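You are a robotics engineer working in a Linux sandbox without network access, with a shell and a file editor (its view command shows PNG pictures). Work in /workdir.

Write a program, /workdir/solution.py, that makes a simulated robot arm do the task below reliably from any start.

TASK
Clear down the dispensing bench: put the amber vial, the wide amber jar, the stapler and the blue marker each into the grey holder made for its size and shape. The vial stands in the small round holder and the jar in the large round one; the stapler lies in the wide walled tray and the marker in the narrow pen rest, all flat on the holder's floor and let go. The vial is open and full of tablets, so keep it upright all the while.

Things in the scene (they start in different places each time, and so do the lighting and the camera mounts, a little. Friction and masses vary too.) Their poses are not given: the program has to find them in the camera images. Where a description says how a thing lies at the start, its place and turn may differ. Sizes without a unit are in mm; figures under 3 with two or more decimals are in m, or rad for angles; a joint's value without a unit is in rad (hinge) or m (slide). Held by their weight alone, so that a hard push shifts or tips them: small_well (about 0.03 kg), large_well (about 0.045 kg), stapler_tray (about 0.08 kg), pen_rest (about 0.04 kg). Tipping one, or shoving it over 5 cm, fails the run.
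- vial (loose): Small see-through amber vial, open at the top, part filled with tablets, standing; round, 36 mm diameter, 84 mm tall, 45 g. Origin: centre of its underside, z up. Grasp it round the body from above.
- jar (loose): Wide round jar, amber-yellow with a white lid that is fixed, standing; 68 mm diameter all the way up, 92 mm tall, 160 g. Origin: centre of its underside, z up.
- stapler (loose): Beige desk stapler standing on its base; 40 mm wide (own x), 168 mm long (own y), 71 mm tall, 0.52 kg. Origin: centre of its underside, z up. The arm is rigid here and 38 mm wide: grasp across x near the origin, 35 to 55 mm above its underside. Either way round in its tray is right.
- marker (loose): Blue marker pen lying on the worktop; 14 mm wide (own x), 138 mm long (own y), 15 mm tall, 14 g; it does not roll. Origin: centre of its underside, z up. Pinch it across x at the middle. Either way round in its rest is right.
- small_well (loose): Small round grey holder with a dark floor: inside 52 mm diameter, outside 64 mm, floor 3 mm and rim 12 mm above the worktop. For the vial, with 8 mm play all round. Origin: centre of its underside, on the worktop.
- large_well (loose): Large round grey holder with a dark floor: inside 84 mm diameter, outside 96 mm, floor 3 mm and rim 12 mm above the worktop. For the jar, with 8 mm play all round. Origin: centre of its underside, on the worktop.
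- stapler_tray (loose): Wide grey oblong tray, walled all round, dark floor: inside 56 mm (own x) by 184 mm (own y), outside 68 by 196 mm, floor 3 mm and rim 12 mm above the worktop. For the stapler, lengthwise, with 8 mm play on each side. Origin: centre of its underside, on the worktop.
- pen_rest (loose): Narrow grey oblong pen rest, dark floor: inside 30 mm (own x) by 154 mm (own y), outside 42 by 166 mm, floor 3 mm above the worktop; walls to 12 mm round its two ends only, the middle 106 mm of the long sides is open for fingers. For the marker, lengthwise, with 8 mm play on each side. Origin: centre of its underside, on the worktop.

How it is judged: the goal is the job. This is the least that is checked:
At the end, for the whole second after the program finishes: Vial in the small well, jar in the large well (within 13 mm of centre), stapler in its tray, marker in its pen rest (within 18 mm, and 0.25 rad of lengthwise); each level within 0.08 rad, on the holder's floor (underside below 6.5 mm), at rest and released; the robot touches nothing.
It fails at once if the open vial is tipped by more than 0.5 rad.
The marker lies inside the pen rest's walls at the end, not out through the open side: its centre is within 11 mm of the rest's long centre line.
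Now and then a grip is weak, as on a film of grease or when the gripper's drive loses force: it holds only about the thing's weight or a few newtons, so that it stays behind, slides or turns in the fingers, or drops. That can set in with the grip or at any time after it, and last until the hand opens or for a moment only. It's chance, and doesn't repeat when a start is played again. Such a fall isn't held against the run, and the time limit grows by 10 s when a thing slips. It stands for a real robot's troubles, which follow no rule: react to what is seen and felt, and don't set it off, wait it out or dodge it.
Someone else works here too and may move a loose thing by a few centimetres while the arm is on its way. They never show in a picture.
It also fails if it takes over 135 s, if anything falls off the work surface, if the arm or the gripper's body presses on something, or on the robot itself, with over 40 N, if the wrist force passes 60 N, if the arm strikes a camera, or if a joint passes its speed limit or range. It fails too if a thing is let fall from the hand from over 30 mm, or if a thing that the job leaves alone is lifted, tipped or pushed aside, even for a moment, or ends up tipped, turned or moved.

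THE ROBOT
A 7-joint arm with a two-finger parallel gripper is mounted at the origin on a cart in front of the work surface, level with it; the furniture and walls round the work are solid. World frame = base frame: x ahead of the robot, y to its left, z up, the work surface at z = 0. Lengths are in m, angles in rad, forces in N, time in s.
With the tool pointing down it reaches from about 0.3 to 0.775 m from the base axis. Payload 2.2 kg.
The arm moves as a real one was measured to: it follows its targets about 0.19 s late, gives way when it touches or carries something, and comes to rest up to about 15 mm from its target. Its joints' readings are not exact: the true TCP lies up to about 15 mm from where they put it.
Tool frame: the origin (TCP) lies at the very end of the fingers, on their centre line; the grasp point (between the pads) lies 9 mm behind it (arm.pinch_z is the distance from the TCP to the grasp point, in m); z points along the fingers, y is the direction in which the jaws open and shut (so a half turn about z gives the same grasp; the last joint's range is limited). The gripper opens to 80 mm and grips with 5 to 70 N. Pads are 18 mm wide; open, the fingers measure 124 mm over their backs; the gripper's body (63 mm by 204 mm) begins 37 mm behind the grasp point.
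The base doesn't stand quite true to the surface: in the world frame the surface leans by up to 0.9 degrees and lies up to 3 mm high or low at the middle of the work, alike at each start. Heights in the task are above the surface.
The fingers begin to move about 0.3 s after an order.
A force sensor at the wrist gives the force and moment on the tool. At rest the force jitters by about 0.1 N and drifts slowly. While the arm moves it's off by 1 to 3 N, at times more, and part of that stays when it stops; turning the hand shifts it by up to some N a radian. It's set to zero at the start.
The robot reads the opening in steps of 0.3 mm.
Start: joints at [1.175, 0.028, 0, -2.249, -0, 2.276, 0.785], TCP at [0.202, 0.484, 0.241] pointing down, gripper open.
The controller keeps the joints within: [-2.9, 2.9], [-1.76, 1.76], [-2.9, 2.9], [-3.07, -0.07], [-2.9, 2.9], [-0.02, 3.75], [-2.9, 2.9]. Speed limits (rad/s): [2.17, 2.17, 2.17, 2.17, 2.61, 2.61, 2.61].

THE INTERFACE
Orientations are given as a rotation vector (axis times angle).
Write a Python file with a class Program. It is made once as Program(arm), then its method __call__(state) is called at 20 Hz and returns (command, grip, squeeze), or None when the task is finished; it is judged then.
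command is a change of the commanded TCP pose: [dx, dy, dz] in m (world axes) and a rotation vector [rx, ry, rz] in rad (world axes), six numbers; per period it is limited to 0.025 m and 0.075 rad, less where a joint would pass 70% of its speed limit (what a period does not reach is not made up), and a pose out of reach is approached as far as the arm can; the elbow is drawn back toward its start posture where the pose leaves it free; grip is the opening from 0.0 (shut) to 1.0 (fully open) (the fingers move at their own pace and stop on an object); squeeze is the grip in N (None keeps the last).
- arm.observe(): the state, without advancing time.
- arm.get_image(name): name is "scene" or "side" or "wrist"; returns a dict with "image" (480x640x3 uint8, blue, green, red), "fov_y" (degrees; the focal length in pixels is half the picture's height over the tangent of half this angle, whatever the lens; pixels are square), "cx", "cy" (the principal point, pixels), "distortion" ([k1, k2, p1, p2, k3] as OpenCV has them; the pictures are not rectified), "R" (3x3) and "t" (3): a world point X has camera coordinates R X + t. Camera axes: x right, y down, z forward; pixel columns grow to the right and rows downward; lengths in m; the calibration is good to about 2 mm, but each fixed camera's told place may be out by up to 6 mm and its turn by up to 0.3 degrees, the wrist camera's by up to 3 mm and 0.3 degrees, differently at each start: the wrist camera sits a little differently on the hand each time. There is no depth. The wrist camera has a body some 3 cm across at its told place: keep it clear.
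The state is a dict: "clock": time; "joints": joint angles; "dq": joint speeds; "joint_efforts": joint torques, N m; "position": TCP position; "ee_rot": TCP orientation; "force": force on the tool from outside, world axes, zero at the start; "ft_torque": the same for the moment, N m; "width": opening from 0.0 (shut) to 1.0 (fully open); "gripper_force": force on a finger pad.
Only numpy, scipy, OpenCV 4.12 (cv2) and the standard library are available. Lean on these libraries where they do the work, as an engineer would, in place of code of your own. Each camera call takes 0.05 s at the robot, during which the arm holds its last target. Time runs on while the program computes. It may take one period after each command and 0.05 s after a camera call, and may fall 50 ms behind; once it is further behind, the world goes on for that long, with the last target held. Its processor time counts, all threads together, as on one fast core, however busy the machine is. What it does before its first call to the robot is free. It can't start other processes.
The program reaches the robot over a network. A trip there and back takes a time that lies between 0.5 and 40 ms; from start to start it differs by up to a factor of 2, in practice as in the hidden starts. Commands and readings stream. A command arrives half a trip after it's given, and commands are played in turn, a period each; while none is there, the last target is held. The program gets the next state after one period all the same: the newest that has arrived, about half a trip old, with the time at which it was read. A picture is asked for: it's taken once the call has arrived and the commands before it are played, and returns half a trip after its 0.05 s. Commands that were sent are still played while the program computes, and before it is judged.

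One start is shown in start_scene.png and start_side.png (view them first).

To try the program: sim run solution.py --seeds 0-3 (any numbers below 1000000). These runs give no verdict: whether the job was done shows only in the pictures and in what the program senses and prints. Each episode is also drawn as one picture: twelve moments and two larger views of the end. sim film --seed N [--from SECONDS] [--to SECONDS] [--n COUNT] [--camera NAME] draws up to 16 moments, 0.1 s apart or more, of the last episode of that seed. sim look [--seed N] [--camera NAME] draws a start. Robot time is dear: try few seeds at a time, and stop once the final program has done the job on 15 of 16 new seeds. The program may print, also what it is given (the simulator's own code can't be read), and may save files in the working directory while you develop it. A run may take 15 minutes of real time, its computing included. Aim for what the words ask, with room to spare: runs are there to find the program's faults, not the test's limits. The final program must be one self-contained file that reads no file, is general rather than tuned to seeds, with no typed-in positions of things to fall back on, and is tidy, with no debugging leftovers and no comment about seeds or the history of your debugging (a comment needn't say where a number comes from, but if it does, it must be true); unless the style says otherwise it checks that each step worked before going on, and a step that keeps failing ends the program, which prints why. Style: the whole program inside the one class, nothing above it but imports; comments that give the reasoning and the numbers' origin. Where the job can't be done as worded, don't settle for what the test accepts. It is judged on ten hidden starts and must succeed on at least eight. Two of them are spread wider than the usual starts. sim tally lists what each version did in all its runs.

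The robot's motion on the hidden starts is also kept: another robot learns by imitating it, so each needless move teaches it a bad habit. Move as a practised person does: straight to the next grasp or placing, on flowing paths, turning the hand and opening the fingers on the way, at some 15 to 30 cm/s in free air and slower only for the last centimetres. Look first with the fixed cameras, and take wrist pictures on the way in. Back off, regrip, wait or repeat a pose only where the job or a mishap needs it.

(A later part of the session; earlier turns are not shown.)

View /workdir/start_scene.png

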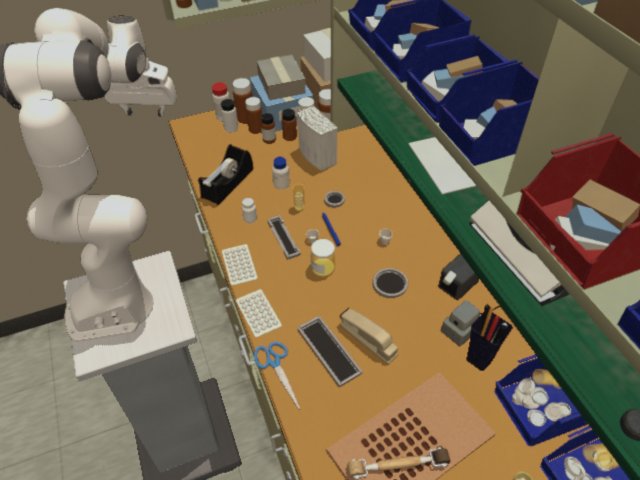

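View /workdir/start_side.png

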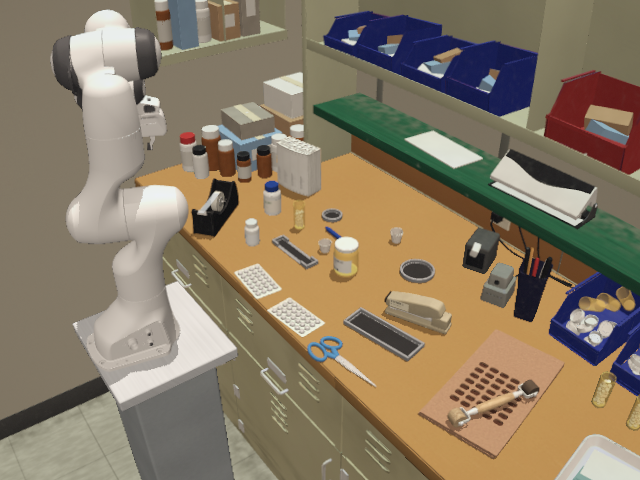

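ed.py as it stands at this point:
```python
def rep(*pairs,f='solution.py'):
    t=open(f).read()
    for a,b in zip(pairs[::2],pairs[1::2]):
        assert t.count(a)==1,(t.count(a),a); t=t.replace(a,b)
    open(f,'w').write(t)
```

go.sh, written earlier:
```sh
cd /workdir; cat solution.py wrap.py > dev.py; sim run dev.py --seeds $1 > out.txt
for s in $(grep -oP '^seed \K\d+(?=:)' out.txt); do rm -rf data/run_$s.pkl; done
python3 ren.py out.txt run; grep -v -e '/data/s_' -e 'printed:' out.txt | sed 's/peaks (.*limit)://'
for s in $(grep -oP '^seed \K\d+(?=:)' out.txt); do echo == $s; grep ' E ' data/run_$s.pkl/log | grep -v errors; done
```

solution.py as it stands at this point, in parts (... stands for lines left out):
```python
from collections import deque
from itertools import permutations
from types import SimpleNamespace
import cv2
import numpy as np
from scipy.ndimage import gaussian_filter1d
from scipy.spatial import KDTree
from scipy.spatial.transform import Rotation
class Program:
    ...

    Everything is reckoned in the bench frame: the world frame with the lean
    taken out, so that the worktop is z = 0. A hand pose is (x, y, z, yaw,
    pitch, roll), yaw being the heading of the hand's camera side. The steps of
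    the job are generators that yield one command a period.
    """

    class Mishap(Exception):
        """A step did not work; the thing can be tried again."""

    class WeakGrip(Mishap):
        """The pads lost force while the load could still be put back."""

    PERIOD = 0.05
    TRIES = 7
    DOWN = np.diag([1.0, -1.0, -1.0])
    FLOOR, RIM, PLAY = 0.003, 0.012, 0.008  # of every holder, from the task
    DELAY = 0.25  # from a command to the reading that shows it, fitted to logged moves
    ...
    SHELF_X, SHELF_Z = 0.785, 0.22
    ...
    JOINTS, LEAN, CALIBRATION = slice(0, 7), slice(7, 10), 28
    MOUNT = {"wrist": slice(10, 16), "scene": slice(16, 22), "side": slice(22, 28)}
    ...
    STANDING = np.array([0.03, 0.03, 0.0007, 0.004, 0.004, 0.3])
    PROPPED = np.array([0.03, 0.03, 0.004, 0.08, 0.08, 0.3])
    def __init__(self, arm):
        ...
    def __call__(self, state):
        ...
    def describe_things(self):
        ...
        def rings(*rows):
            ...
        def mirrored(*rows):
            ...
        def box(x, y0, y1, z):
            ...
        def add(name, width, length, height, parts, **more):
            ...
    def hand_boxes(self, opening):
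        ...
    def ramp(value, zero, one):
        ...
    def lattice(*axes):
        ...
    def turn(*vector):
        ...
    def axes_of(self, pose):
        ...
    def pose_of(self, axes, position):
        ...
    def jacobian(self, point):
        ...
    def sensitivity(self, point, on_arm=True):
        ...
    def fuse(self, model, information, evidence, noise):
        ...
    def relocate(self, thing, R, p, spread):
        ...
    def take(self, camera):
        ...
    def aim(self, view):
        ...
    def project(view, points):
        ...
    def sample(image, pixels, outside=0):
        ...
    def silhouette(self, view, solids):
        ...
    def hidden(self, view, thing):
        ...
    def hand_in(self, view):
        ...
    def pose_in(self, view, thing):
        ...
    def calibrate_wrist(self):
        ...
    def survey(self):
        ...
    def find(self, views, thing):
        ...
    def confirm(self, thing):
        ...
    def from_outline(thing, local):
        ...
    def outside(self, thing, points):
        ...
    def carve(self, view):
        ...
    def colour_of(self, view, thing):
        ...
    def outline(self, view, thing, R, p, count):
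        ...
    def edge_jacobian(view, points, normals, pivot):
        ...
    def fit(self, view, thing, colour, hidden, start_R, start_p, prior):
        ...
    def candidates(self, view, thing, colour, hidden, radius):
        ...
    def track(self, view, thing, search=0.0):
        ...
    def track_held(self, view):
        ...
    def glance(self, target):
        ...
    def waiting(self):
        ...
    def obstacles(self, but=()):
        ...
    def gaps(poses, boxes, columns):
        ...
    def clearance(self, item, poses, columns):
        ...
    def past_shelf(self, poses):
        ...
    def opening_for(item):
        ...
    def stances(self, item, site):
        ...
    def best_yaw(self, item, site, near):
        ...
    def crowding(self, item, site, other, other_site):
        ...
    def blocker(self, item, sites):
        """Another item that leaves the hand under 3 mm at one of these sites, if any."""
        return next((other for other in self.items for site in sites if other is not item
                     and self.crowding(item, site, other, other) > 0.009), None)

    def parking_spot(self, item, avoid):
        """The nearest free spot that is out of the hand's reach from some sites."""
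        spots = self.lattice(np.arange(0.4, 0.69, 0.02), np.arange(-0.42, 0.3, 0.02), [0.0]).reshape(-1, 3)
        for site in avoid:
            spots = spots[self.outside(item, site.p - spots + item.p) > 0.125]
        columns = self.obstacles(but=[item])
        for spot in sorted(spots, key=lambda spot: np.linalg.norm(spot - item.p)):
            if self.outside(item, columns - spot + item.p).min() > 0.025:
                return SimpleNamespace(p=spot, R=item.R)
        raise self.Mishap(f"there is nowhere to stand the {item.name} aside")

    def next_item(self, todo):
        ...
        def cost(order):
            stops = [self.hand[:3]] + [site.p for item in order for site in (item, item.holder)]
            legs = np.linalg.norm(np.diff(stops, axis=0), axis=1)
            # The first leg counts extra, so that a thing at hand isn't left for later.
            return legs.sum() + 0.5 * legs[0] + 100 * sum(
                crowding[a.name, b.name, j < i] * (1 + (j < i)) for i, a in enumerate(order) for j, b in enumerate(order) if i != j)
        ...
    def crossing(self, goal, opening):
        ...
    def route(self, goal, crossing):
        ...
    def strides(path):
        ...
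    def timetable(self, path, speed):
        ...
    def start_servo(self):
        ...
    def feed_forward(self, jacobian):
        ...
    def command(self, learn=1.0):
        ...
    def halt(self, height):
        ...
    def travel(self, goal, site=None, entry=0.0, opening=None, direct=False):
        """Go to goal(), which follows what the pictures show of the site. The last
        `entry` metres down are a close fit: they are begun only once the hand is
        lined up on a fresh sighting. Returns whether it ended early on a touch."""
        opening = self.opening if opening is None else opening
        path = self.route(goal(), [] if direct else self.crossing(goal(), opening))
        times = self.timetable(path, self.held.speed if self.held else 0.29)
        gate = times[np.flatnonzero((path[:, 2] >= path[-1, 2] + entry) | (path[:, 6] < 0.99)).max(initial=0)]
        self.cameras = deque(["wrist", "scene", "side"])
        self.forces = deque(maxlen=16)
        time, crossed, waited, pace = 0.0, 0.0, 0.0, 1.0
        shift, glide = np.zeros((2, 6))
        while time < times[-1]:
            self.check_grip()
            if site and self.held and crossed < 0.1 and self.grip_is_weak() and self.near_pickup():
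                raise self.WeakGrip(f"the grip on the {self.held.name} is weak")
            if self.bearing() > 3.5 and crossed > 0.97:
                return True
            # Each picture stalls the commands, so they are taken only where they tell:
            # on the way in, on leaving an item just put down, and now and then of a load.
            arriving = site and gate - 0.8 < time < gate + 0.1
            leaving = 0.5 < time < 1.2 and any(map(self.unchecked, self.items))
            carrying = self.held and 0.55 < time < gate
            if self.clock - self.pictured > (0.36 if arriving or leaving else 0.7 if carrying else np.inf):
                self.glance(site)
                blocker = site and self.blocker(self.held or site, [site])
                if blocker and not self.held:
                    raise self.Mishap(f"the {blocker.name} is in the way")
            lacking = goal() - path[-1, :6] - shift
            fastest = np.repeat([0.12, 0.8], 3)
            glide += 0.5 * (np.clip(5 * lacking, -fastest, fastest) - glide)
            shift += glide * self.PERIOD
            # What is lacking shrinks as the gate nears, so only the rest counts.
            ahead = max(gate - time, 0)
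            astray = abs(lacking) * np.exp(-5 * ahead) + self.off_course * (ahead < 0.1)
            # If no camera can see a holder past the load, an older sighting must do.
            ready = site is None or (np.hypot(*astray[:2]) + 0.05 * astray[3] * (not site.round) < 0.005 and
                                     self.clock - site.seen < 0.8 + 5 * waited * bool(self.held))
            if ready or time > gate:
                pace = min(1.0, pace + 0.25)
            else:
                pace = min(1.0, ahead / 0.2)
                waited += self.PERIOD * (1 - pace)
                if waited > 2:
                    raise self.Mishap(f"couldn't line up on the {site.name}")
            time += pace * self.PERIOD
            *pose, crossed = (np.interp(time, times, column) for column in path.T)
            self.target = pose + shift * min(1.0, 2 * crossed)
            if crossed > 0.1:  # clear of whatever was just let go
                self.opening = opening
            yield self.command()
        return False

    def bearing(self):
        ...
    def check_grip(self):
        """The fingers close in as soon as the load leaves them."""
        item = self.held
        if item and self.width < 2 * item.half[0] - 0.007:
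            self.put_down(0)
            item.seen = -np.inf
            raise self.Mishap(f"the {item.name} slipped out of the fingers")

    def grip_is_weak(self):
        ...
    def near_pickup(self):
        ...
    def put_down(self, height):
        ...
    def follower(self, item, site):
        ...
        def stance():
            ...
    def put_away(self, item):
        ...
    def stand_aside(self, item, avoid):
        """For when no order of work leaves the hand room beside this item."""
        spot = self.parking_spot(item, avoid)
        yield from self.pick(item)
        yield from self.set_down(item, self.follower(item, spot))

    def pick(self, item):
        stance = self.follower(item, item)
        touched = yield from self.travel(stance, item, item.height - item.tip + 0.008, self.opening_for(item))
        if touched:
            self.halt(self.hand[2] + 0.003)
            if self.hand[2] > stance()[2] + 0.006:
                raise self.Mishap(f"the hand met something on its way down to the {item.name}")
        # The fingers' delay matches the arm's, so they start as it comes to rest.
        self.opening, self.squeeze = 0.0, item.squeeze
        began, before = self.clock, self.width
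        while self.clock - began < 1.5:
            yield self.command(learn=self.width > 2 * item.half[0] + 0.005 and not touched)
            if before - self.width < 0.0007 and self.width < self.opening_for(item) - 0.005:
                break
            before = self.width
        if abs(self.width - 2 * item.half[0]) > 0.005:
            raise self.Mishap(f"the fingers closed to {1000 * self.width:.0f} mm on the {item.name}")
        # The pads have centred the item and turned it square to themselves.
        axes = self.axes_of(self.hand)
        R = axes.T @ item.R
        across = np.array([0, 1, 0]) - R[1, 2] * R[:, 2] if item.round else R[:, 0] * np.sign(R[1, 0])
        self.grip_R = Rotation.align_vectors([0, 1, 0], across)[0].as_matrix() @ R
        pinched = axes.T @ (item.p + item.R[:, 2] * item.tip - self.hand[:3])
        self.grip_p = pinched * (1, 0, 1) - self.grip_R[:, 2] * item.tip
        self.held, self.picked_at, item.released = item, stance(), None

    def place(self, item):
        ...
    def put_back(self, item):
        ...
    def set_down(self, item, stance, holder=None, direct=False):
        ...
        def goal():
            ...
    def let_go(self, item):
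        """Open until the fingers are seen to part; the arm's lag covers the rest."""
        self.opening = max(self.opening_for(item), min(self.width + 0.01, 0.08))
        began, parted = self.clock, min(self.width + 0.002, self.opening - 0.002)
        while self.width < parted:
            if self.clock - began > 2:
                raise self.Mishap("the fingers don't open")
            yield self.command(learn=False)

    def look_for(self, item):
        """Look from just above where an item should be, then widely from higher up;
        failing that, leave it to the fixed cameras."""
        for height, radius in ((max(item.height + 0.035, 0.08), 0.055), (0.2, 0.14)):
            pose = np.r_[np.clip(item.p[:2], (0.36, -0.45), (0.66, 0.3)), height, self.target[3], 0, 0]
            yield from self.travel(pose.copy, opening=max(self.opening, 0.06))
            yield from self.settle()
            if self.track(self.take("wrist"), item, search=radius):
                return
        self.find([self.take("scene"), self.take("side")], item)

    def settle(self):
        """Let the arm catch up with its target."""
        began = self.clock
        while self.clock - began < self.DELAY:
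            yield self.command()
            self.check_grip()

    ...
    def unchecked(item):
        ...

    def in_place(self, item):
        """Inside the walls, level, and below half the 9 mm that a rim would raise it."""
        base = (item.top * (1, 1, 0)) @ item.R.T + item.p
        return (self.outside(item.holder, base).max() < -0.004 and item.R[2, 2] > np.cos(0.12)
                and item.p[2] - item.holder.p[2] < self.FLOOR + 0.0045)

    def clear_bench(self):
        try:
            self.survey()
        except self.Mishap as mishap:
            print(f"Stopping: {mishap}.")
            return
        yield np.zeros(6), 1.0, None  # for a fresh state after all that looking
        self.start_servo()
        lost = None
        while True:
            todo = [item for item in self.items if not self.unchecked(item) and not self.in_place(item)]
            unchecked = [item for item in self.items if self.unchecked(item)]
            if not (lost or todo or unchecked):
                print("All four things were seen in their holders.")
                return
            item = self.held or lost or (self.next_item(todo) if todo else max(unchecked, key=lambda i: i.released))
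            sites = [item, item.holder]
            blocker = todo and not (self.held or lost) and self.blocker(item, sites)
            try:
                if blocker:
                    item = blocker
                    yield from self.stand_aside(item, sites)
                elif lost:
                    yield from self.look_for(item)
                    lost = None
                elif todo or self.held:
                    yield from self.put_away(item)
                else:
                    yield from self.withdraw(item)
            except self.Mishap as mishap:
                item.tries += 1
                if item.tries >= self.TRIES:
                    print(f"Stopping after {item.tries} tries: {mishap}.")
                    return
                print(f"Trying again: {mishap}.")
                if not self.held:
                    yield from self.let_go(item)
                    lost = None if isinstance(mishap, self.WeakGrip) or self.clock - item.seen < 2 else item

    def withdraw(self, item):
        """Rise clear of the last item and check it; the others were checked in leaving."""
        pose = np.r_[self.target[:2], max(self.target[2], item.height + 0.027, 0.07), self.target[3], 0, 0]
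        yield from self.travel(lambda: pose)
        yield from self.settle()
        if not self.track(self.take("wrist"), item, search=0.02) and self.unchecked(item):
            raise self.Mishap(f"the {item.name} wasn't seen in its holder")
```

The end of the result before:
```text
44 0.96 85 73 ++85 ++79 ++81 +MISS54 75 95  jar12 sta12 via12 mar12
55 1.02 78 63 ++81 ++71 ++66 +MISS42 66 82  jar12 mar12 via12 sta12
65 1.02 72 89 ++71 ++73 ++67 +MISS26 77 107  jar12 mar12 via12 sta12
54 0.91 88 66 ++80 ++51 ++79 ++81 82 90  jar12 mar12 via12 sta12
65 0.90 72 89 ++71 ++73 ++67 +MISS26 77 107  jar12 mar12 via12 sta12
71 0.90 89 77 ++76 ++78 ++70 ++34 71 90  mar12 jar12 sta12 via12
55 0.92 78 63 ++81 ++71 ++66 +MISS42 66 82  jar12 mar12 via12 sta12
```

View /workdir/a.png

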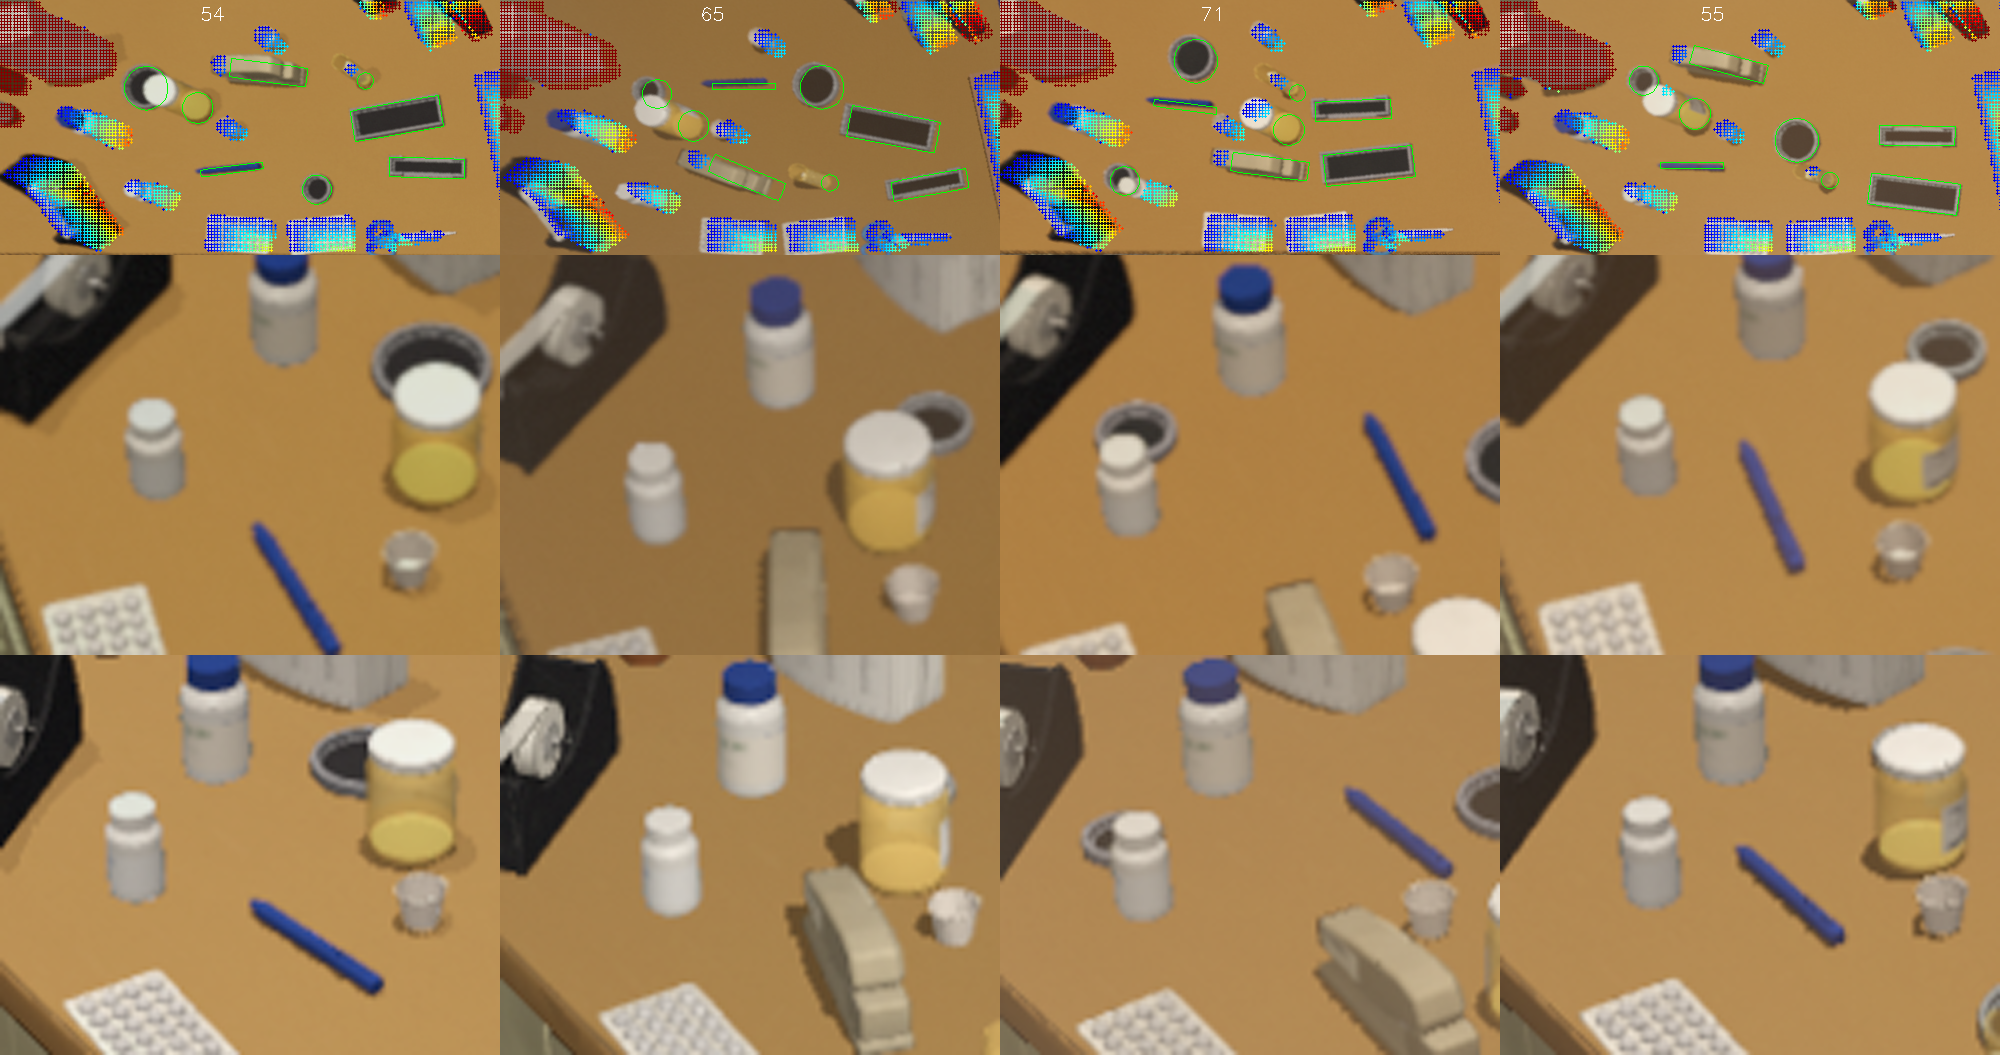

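```bash
cd /workdir; python3 - <<'E'
from ed import rep
t=open('solution.py').read()
a=t.index('    def look_for('); b=t.index('    def settle')
t=t[:a]+'''    def look_for(self, thing):
        """Look from just above where a thing should be, then widely from higher up,
        then where the fixed cameras suspect it, and last all over the bench."""
        def lookouts():
            if thing.sure and not self.held:
                yield thing.p, max(thing.height + 0.035, 0.08), 0.055
            yield thing.p, 0.2, 0.14
            self.find([self.take("scene"), self.take("side")], thing)
            yield thing.p, 0.2, 0.14
            for x, sweep in ((0.46, 1), (0.62, -1)):
                for y in (0.25, 0.05, -0.15, -0.35)[::sweep]:
                    yield np.array([x, y, 0]), 0.2, 0.14

        for spot, height, radius in lookouts():
            thing.p = spot
            pose = np.r_[np.clip(spot[:2], (0.36, -0.42), (0.66, 0.3)), height, self.target[3], 0, 0]
            if radius > 0.1:
                pose[3] = np.pi / 2
            yield from self.travel(pose.copy, opening=None if self.held else max(self.opening, 0.06))
            yield from self.settle()
            if self.track(self.take("wrist"), thing, search=radius):
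                return
        raise self.Failure(f"the {thing.name} is nowhere to be seen upright on the bench")

'''+t[b:]
a=t.index('    def clear_bench('); b=t.index('    def withdraw')
t=t[:a]+'''    def clear_bench(self):
        self.survey()
        yield np.zeros(6), 1.0, None  # for a fresh state after all that looking
        self.start_servo()
        try:
            while self.held or not all(self.in_place(item) and not self.unchecked(item) for item in self.items):
                yield from self.next_step()
            print("All four things were seen in their holders.")
        except self.Failure as failure:
            print(f"Stopping: {failure}.")

    def next_step(self):
        """Do what is most useful now, and recover from it if it goes wrong."""
        todo = [item for item in self.items if not self.unchecked(item) and not self.in_place(item)]
        item = self.held or (self.next_item(todo) if todo else
                             max(filter(self.unchecked, self.items), key=lambda item: item.released))
        sites = [item, item.holder]
        try:
            if self.held:
                yield from self.put_away(item)
            elif not todo:
                yield from self.withdraw(item)
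            elif doubtful := [site for site in sites if not site.sure]:
                yield from self.look_for(doubtful[0])
            elif blocker := self.blocker(item, sites):
                item = blocker
                yield from self.stand_aside(item, sites)
            else:
                yield from self.put_away(item)
        except self.Mishap as mishap:
            yield from self.recover(item, mishap)

    def recover(self, item, mishap):
        item.tries += 1
        if item.tries >= self.TRIES:
            raise self.Failure(f"{mishap}, after {item.tries} tries")
        print(f"Trying again: {mishap}.")
        if not self.held:
            yield from self.let_go(item)
        try:
            if mishap.missing:
                yield from self.look_for(mishap.missing)
        except self.Mishap as another:
            yield from self.recover(item, another)

'''+t[b:]
open('solution.py','w').write(t)
rep('''        """A step did not work; the thing can be tried again."""
''','''        """A step did not work, but can be tried again once `missing` is found."""

        def __init__(self, reason, missing=None):
            super().__init__(reason)
            self.missing = missing
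''','''    class Mishap(''','''    class Failure(Exception):
        """The job can't go on."""

    class Mishap(''',
'''slipped out of the fingers")''','''slipped out of the fingers", item)''',
'''wasn't seen in its holder")''','''wasn't seen in its holder", item)''',
'''self.Mishap("the fingers don't open")''','''self.Failure("the fingers don't open")''',
'''self.Mishap(f"there is nowhere''','''self.Failure(f"there is nowhere''',
'''line up on the {site.name}")''','''line up on the {site.name}", site)''',
'''way down to the {item.name}")''','''way down to the {item.name}", item)''',
'''mm on the {item.name}")''','''mm on the {item.name}", item)''',
'5 * waited * bool(self.held))','5 * waited * (self.held is self.stapler))','see a holder past the load','see the tray past the stapler',
'''            return legs.sum() + 0.5 * legs[0] + 100''','''            # What isn't found for sure goes last, as the work may uncover it.
            doubt = not (order[0].sure and order[0].holder.sure)
            return legs.sum() + 0.5 * legs[0] + doubt + 100''',
'for site in sites if other is not item\n','for site in sites if other is not item and other.sure\n',
'''        spot = self.parking_spot(item, avoid)
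''','''        item.tries += 1
        if item.tries >= self.TRIES:
            raise self.Failure(f"the {item.name} keeps being in the way")
        spot = self.parking_spot(item, avoid)
''')
E
bash go.sh 35,45,65,71,60,56
```

```text
seed 35: ran (36.1 s, 0.92 s of it while the program computed)
   {'wrist_N': 13.81, 'joint_speed': 0.41}; upsets: ['vial was moved 22 mm at 2.3 s']
    All four things were seen in their holders.
seed 45: ran (42.46 s, 0.88 s of it while the program computed)
   {'wrist_N': 9.28, 'joint_speed': 0.41}
    All four things were seen in their holders.
seed 65: ran (32.42 s, 0.99 s of it while the program computed)
   {'wrist_N': 5.6, 'joint_speed': 0.39}; upsets: ['vial was moved 23 mm at 12.3 s']
    All four things were seen in their holders.
seed 71: ran (32.82 s, 0.91 s of it while the program computed)
   {'wrist_N': 8.29, 'joint_speed': 0.29}; upsets: ['vial was moved 26 mm at 3.5 s']
    All four things were seen in their holders.
seed 60: ran (44.17 s, 0.94 s of it while the program computed)
   {'wrist_N': 6.82, 'joint_speed': 0.49}
    Trying again: the grip on the marker is weak.
    Trying again: the grip on the marker is weak.
    All four things were seen in their holders.
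seed 56: ran (28.86 s, 0.85 s of it while the program computed)
   {'wrist_N': 7.73, 'joint_speed': 0.46}
    All four things were seen in their holders.
seed 35 drawn, picture: /workdir/pics/film_97_35.png
seed 45 drawn, picture: /workdir/pics/film_97_45.png
seed 56 drawn, picture: /workdir/pics/film_97_56.png
seed 60 drawn, picture: /workdir/pics/film_97_60.png
seed 65 drawn, picture: /workdir/pics/film_97_65.png
seed 71 drawn, picture: /workdir/pics/film_97_71.png
6 run
== 35
8.41 E check vial [1.8 3.0 3.2] tilt 0.013 yaw 0.000 True
14.96 E check jar [3.7 0.6 2.9] tilt 0.023 yaw 0.000 True
27.74 E check marker [0.6 1.4 4.9] tilt 0.008 yaw 0.005 True
34.14 E check stapler [0.5 -0.9 3.2] tilt 0.032 yaw -0.001 True
34.72 E check stapler [0.5 -1.1 3.2] tilt 0.035 yaw -0.001 True
== 45
10.19 E check vial [5.1 -11.7 4.7] tilt 0.144 yaw 0.000 False
16.21 E check vial [4.4 -13.6 3.9] tilt 0.170 yaw 0.000 False
16.60 E check vial [5.0 -13.7 4.2] tilt 0.172 yaw 0.000 False
20.68 E check vial [-1.5 5.9 2.9] tilt 0.013 yaw 0.000 True
27.24 E check stapler [4.5 0.8 3.7] tilt 0.019 yaw -0.000 True
33.94 E check jar [1.5 1.8 2.3] tilt 0.012 yaw 0.000 True
40.41 E check marker [1.5 0.3 4.7] tilt 0.006 yaw -0.000 True
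41.05 E check marker [1.6 0.4 4.9] tilt 0.005 yaw 0.000 True
== 65
8.78 E check jar [1.0 1.5 2.7] tilt 0.012 yaw 0.000 True
15.88 E check marker [0.4 -0.5 3.2] tilt 0.017 yaw -0.009 True
23.33 E check vial [-0.0 -0.9 3.4] tilt 0.006 yaw 0.000 True
30.44 E check stapler [0.5 -0.5 2.9] tilt 0.029 yaw -0.012 True
31.02 E check stapler [0.7 -0.3 2.7] tilt 0.023 yaw -0.011 True
== 71
9.57 E check marker [-0.2 0.5 4.4] tilt 0.007 yaw 0.001 True
15.95 E check jar [-0.1 -0.5 2.6] tilt 0.017 yaw 0.000 True
23.95 E check vial [-0.7 1.4 3.4] tilt 0.022 yaw 0.000 True
30.82 E check stapler [0.1 -0.2 3.0] tilt 0.021 yaw -0.001 True
31.41 E check stapler [0.4 -0.5 3.3] tilt 0.029 yaw 0.000 True
== 60
8.73 E check jar [3.9 -1.3 2.3] tilt 0.046 yaw 0.000 True
15.18 E check stapler [0.2 -0.6 4.1] tilt 0.007 yaw -0.008 True
21.76 E check vial [9.8 -0.3 1.7] tilt 0.066 yaw 0.000 True
24.68 E MISHAP the grip on the marker is weak
28.75 E MISHAP the grip on the marker is weak
37.08 E check marker [1.3 0.1 4.8] tilt 0.007 yaw -0.007 True
38.33 E check vial [25.9 -6.5 15.6] tilt 0.263 yaw 0.000 False
42.25 E check vial [-2.7 -1.2 3.2] tilt 0.023 yaw 0.000 True
42.77 E check vial [-2.6 -0.1 2.7] tilt 0.021 yaw 0.000 True
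== 56
8.02 E check vial [2.8 2.9 3.1] tilt 0.011 yaw 0.000 True
14.58 E check jar [2.2 1.6 2.4] tilt 0.020 yaw 0.000 True
20.14 E check marker [0.1 -1.5 3.5] tilt 0.016 yaw -0.002 True
26.86 E check stapler [2.8 -1.4 4.7] tilt 0.014 yaw 0.006 True
27.45 E check stapler [2.8 -1.2 4.6] tilt 0.010 yaw 0.005 True
```

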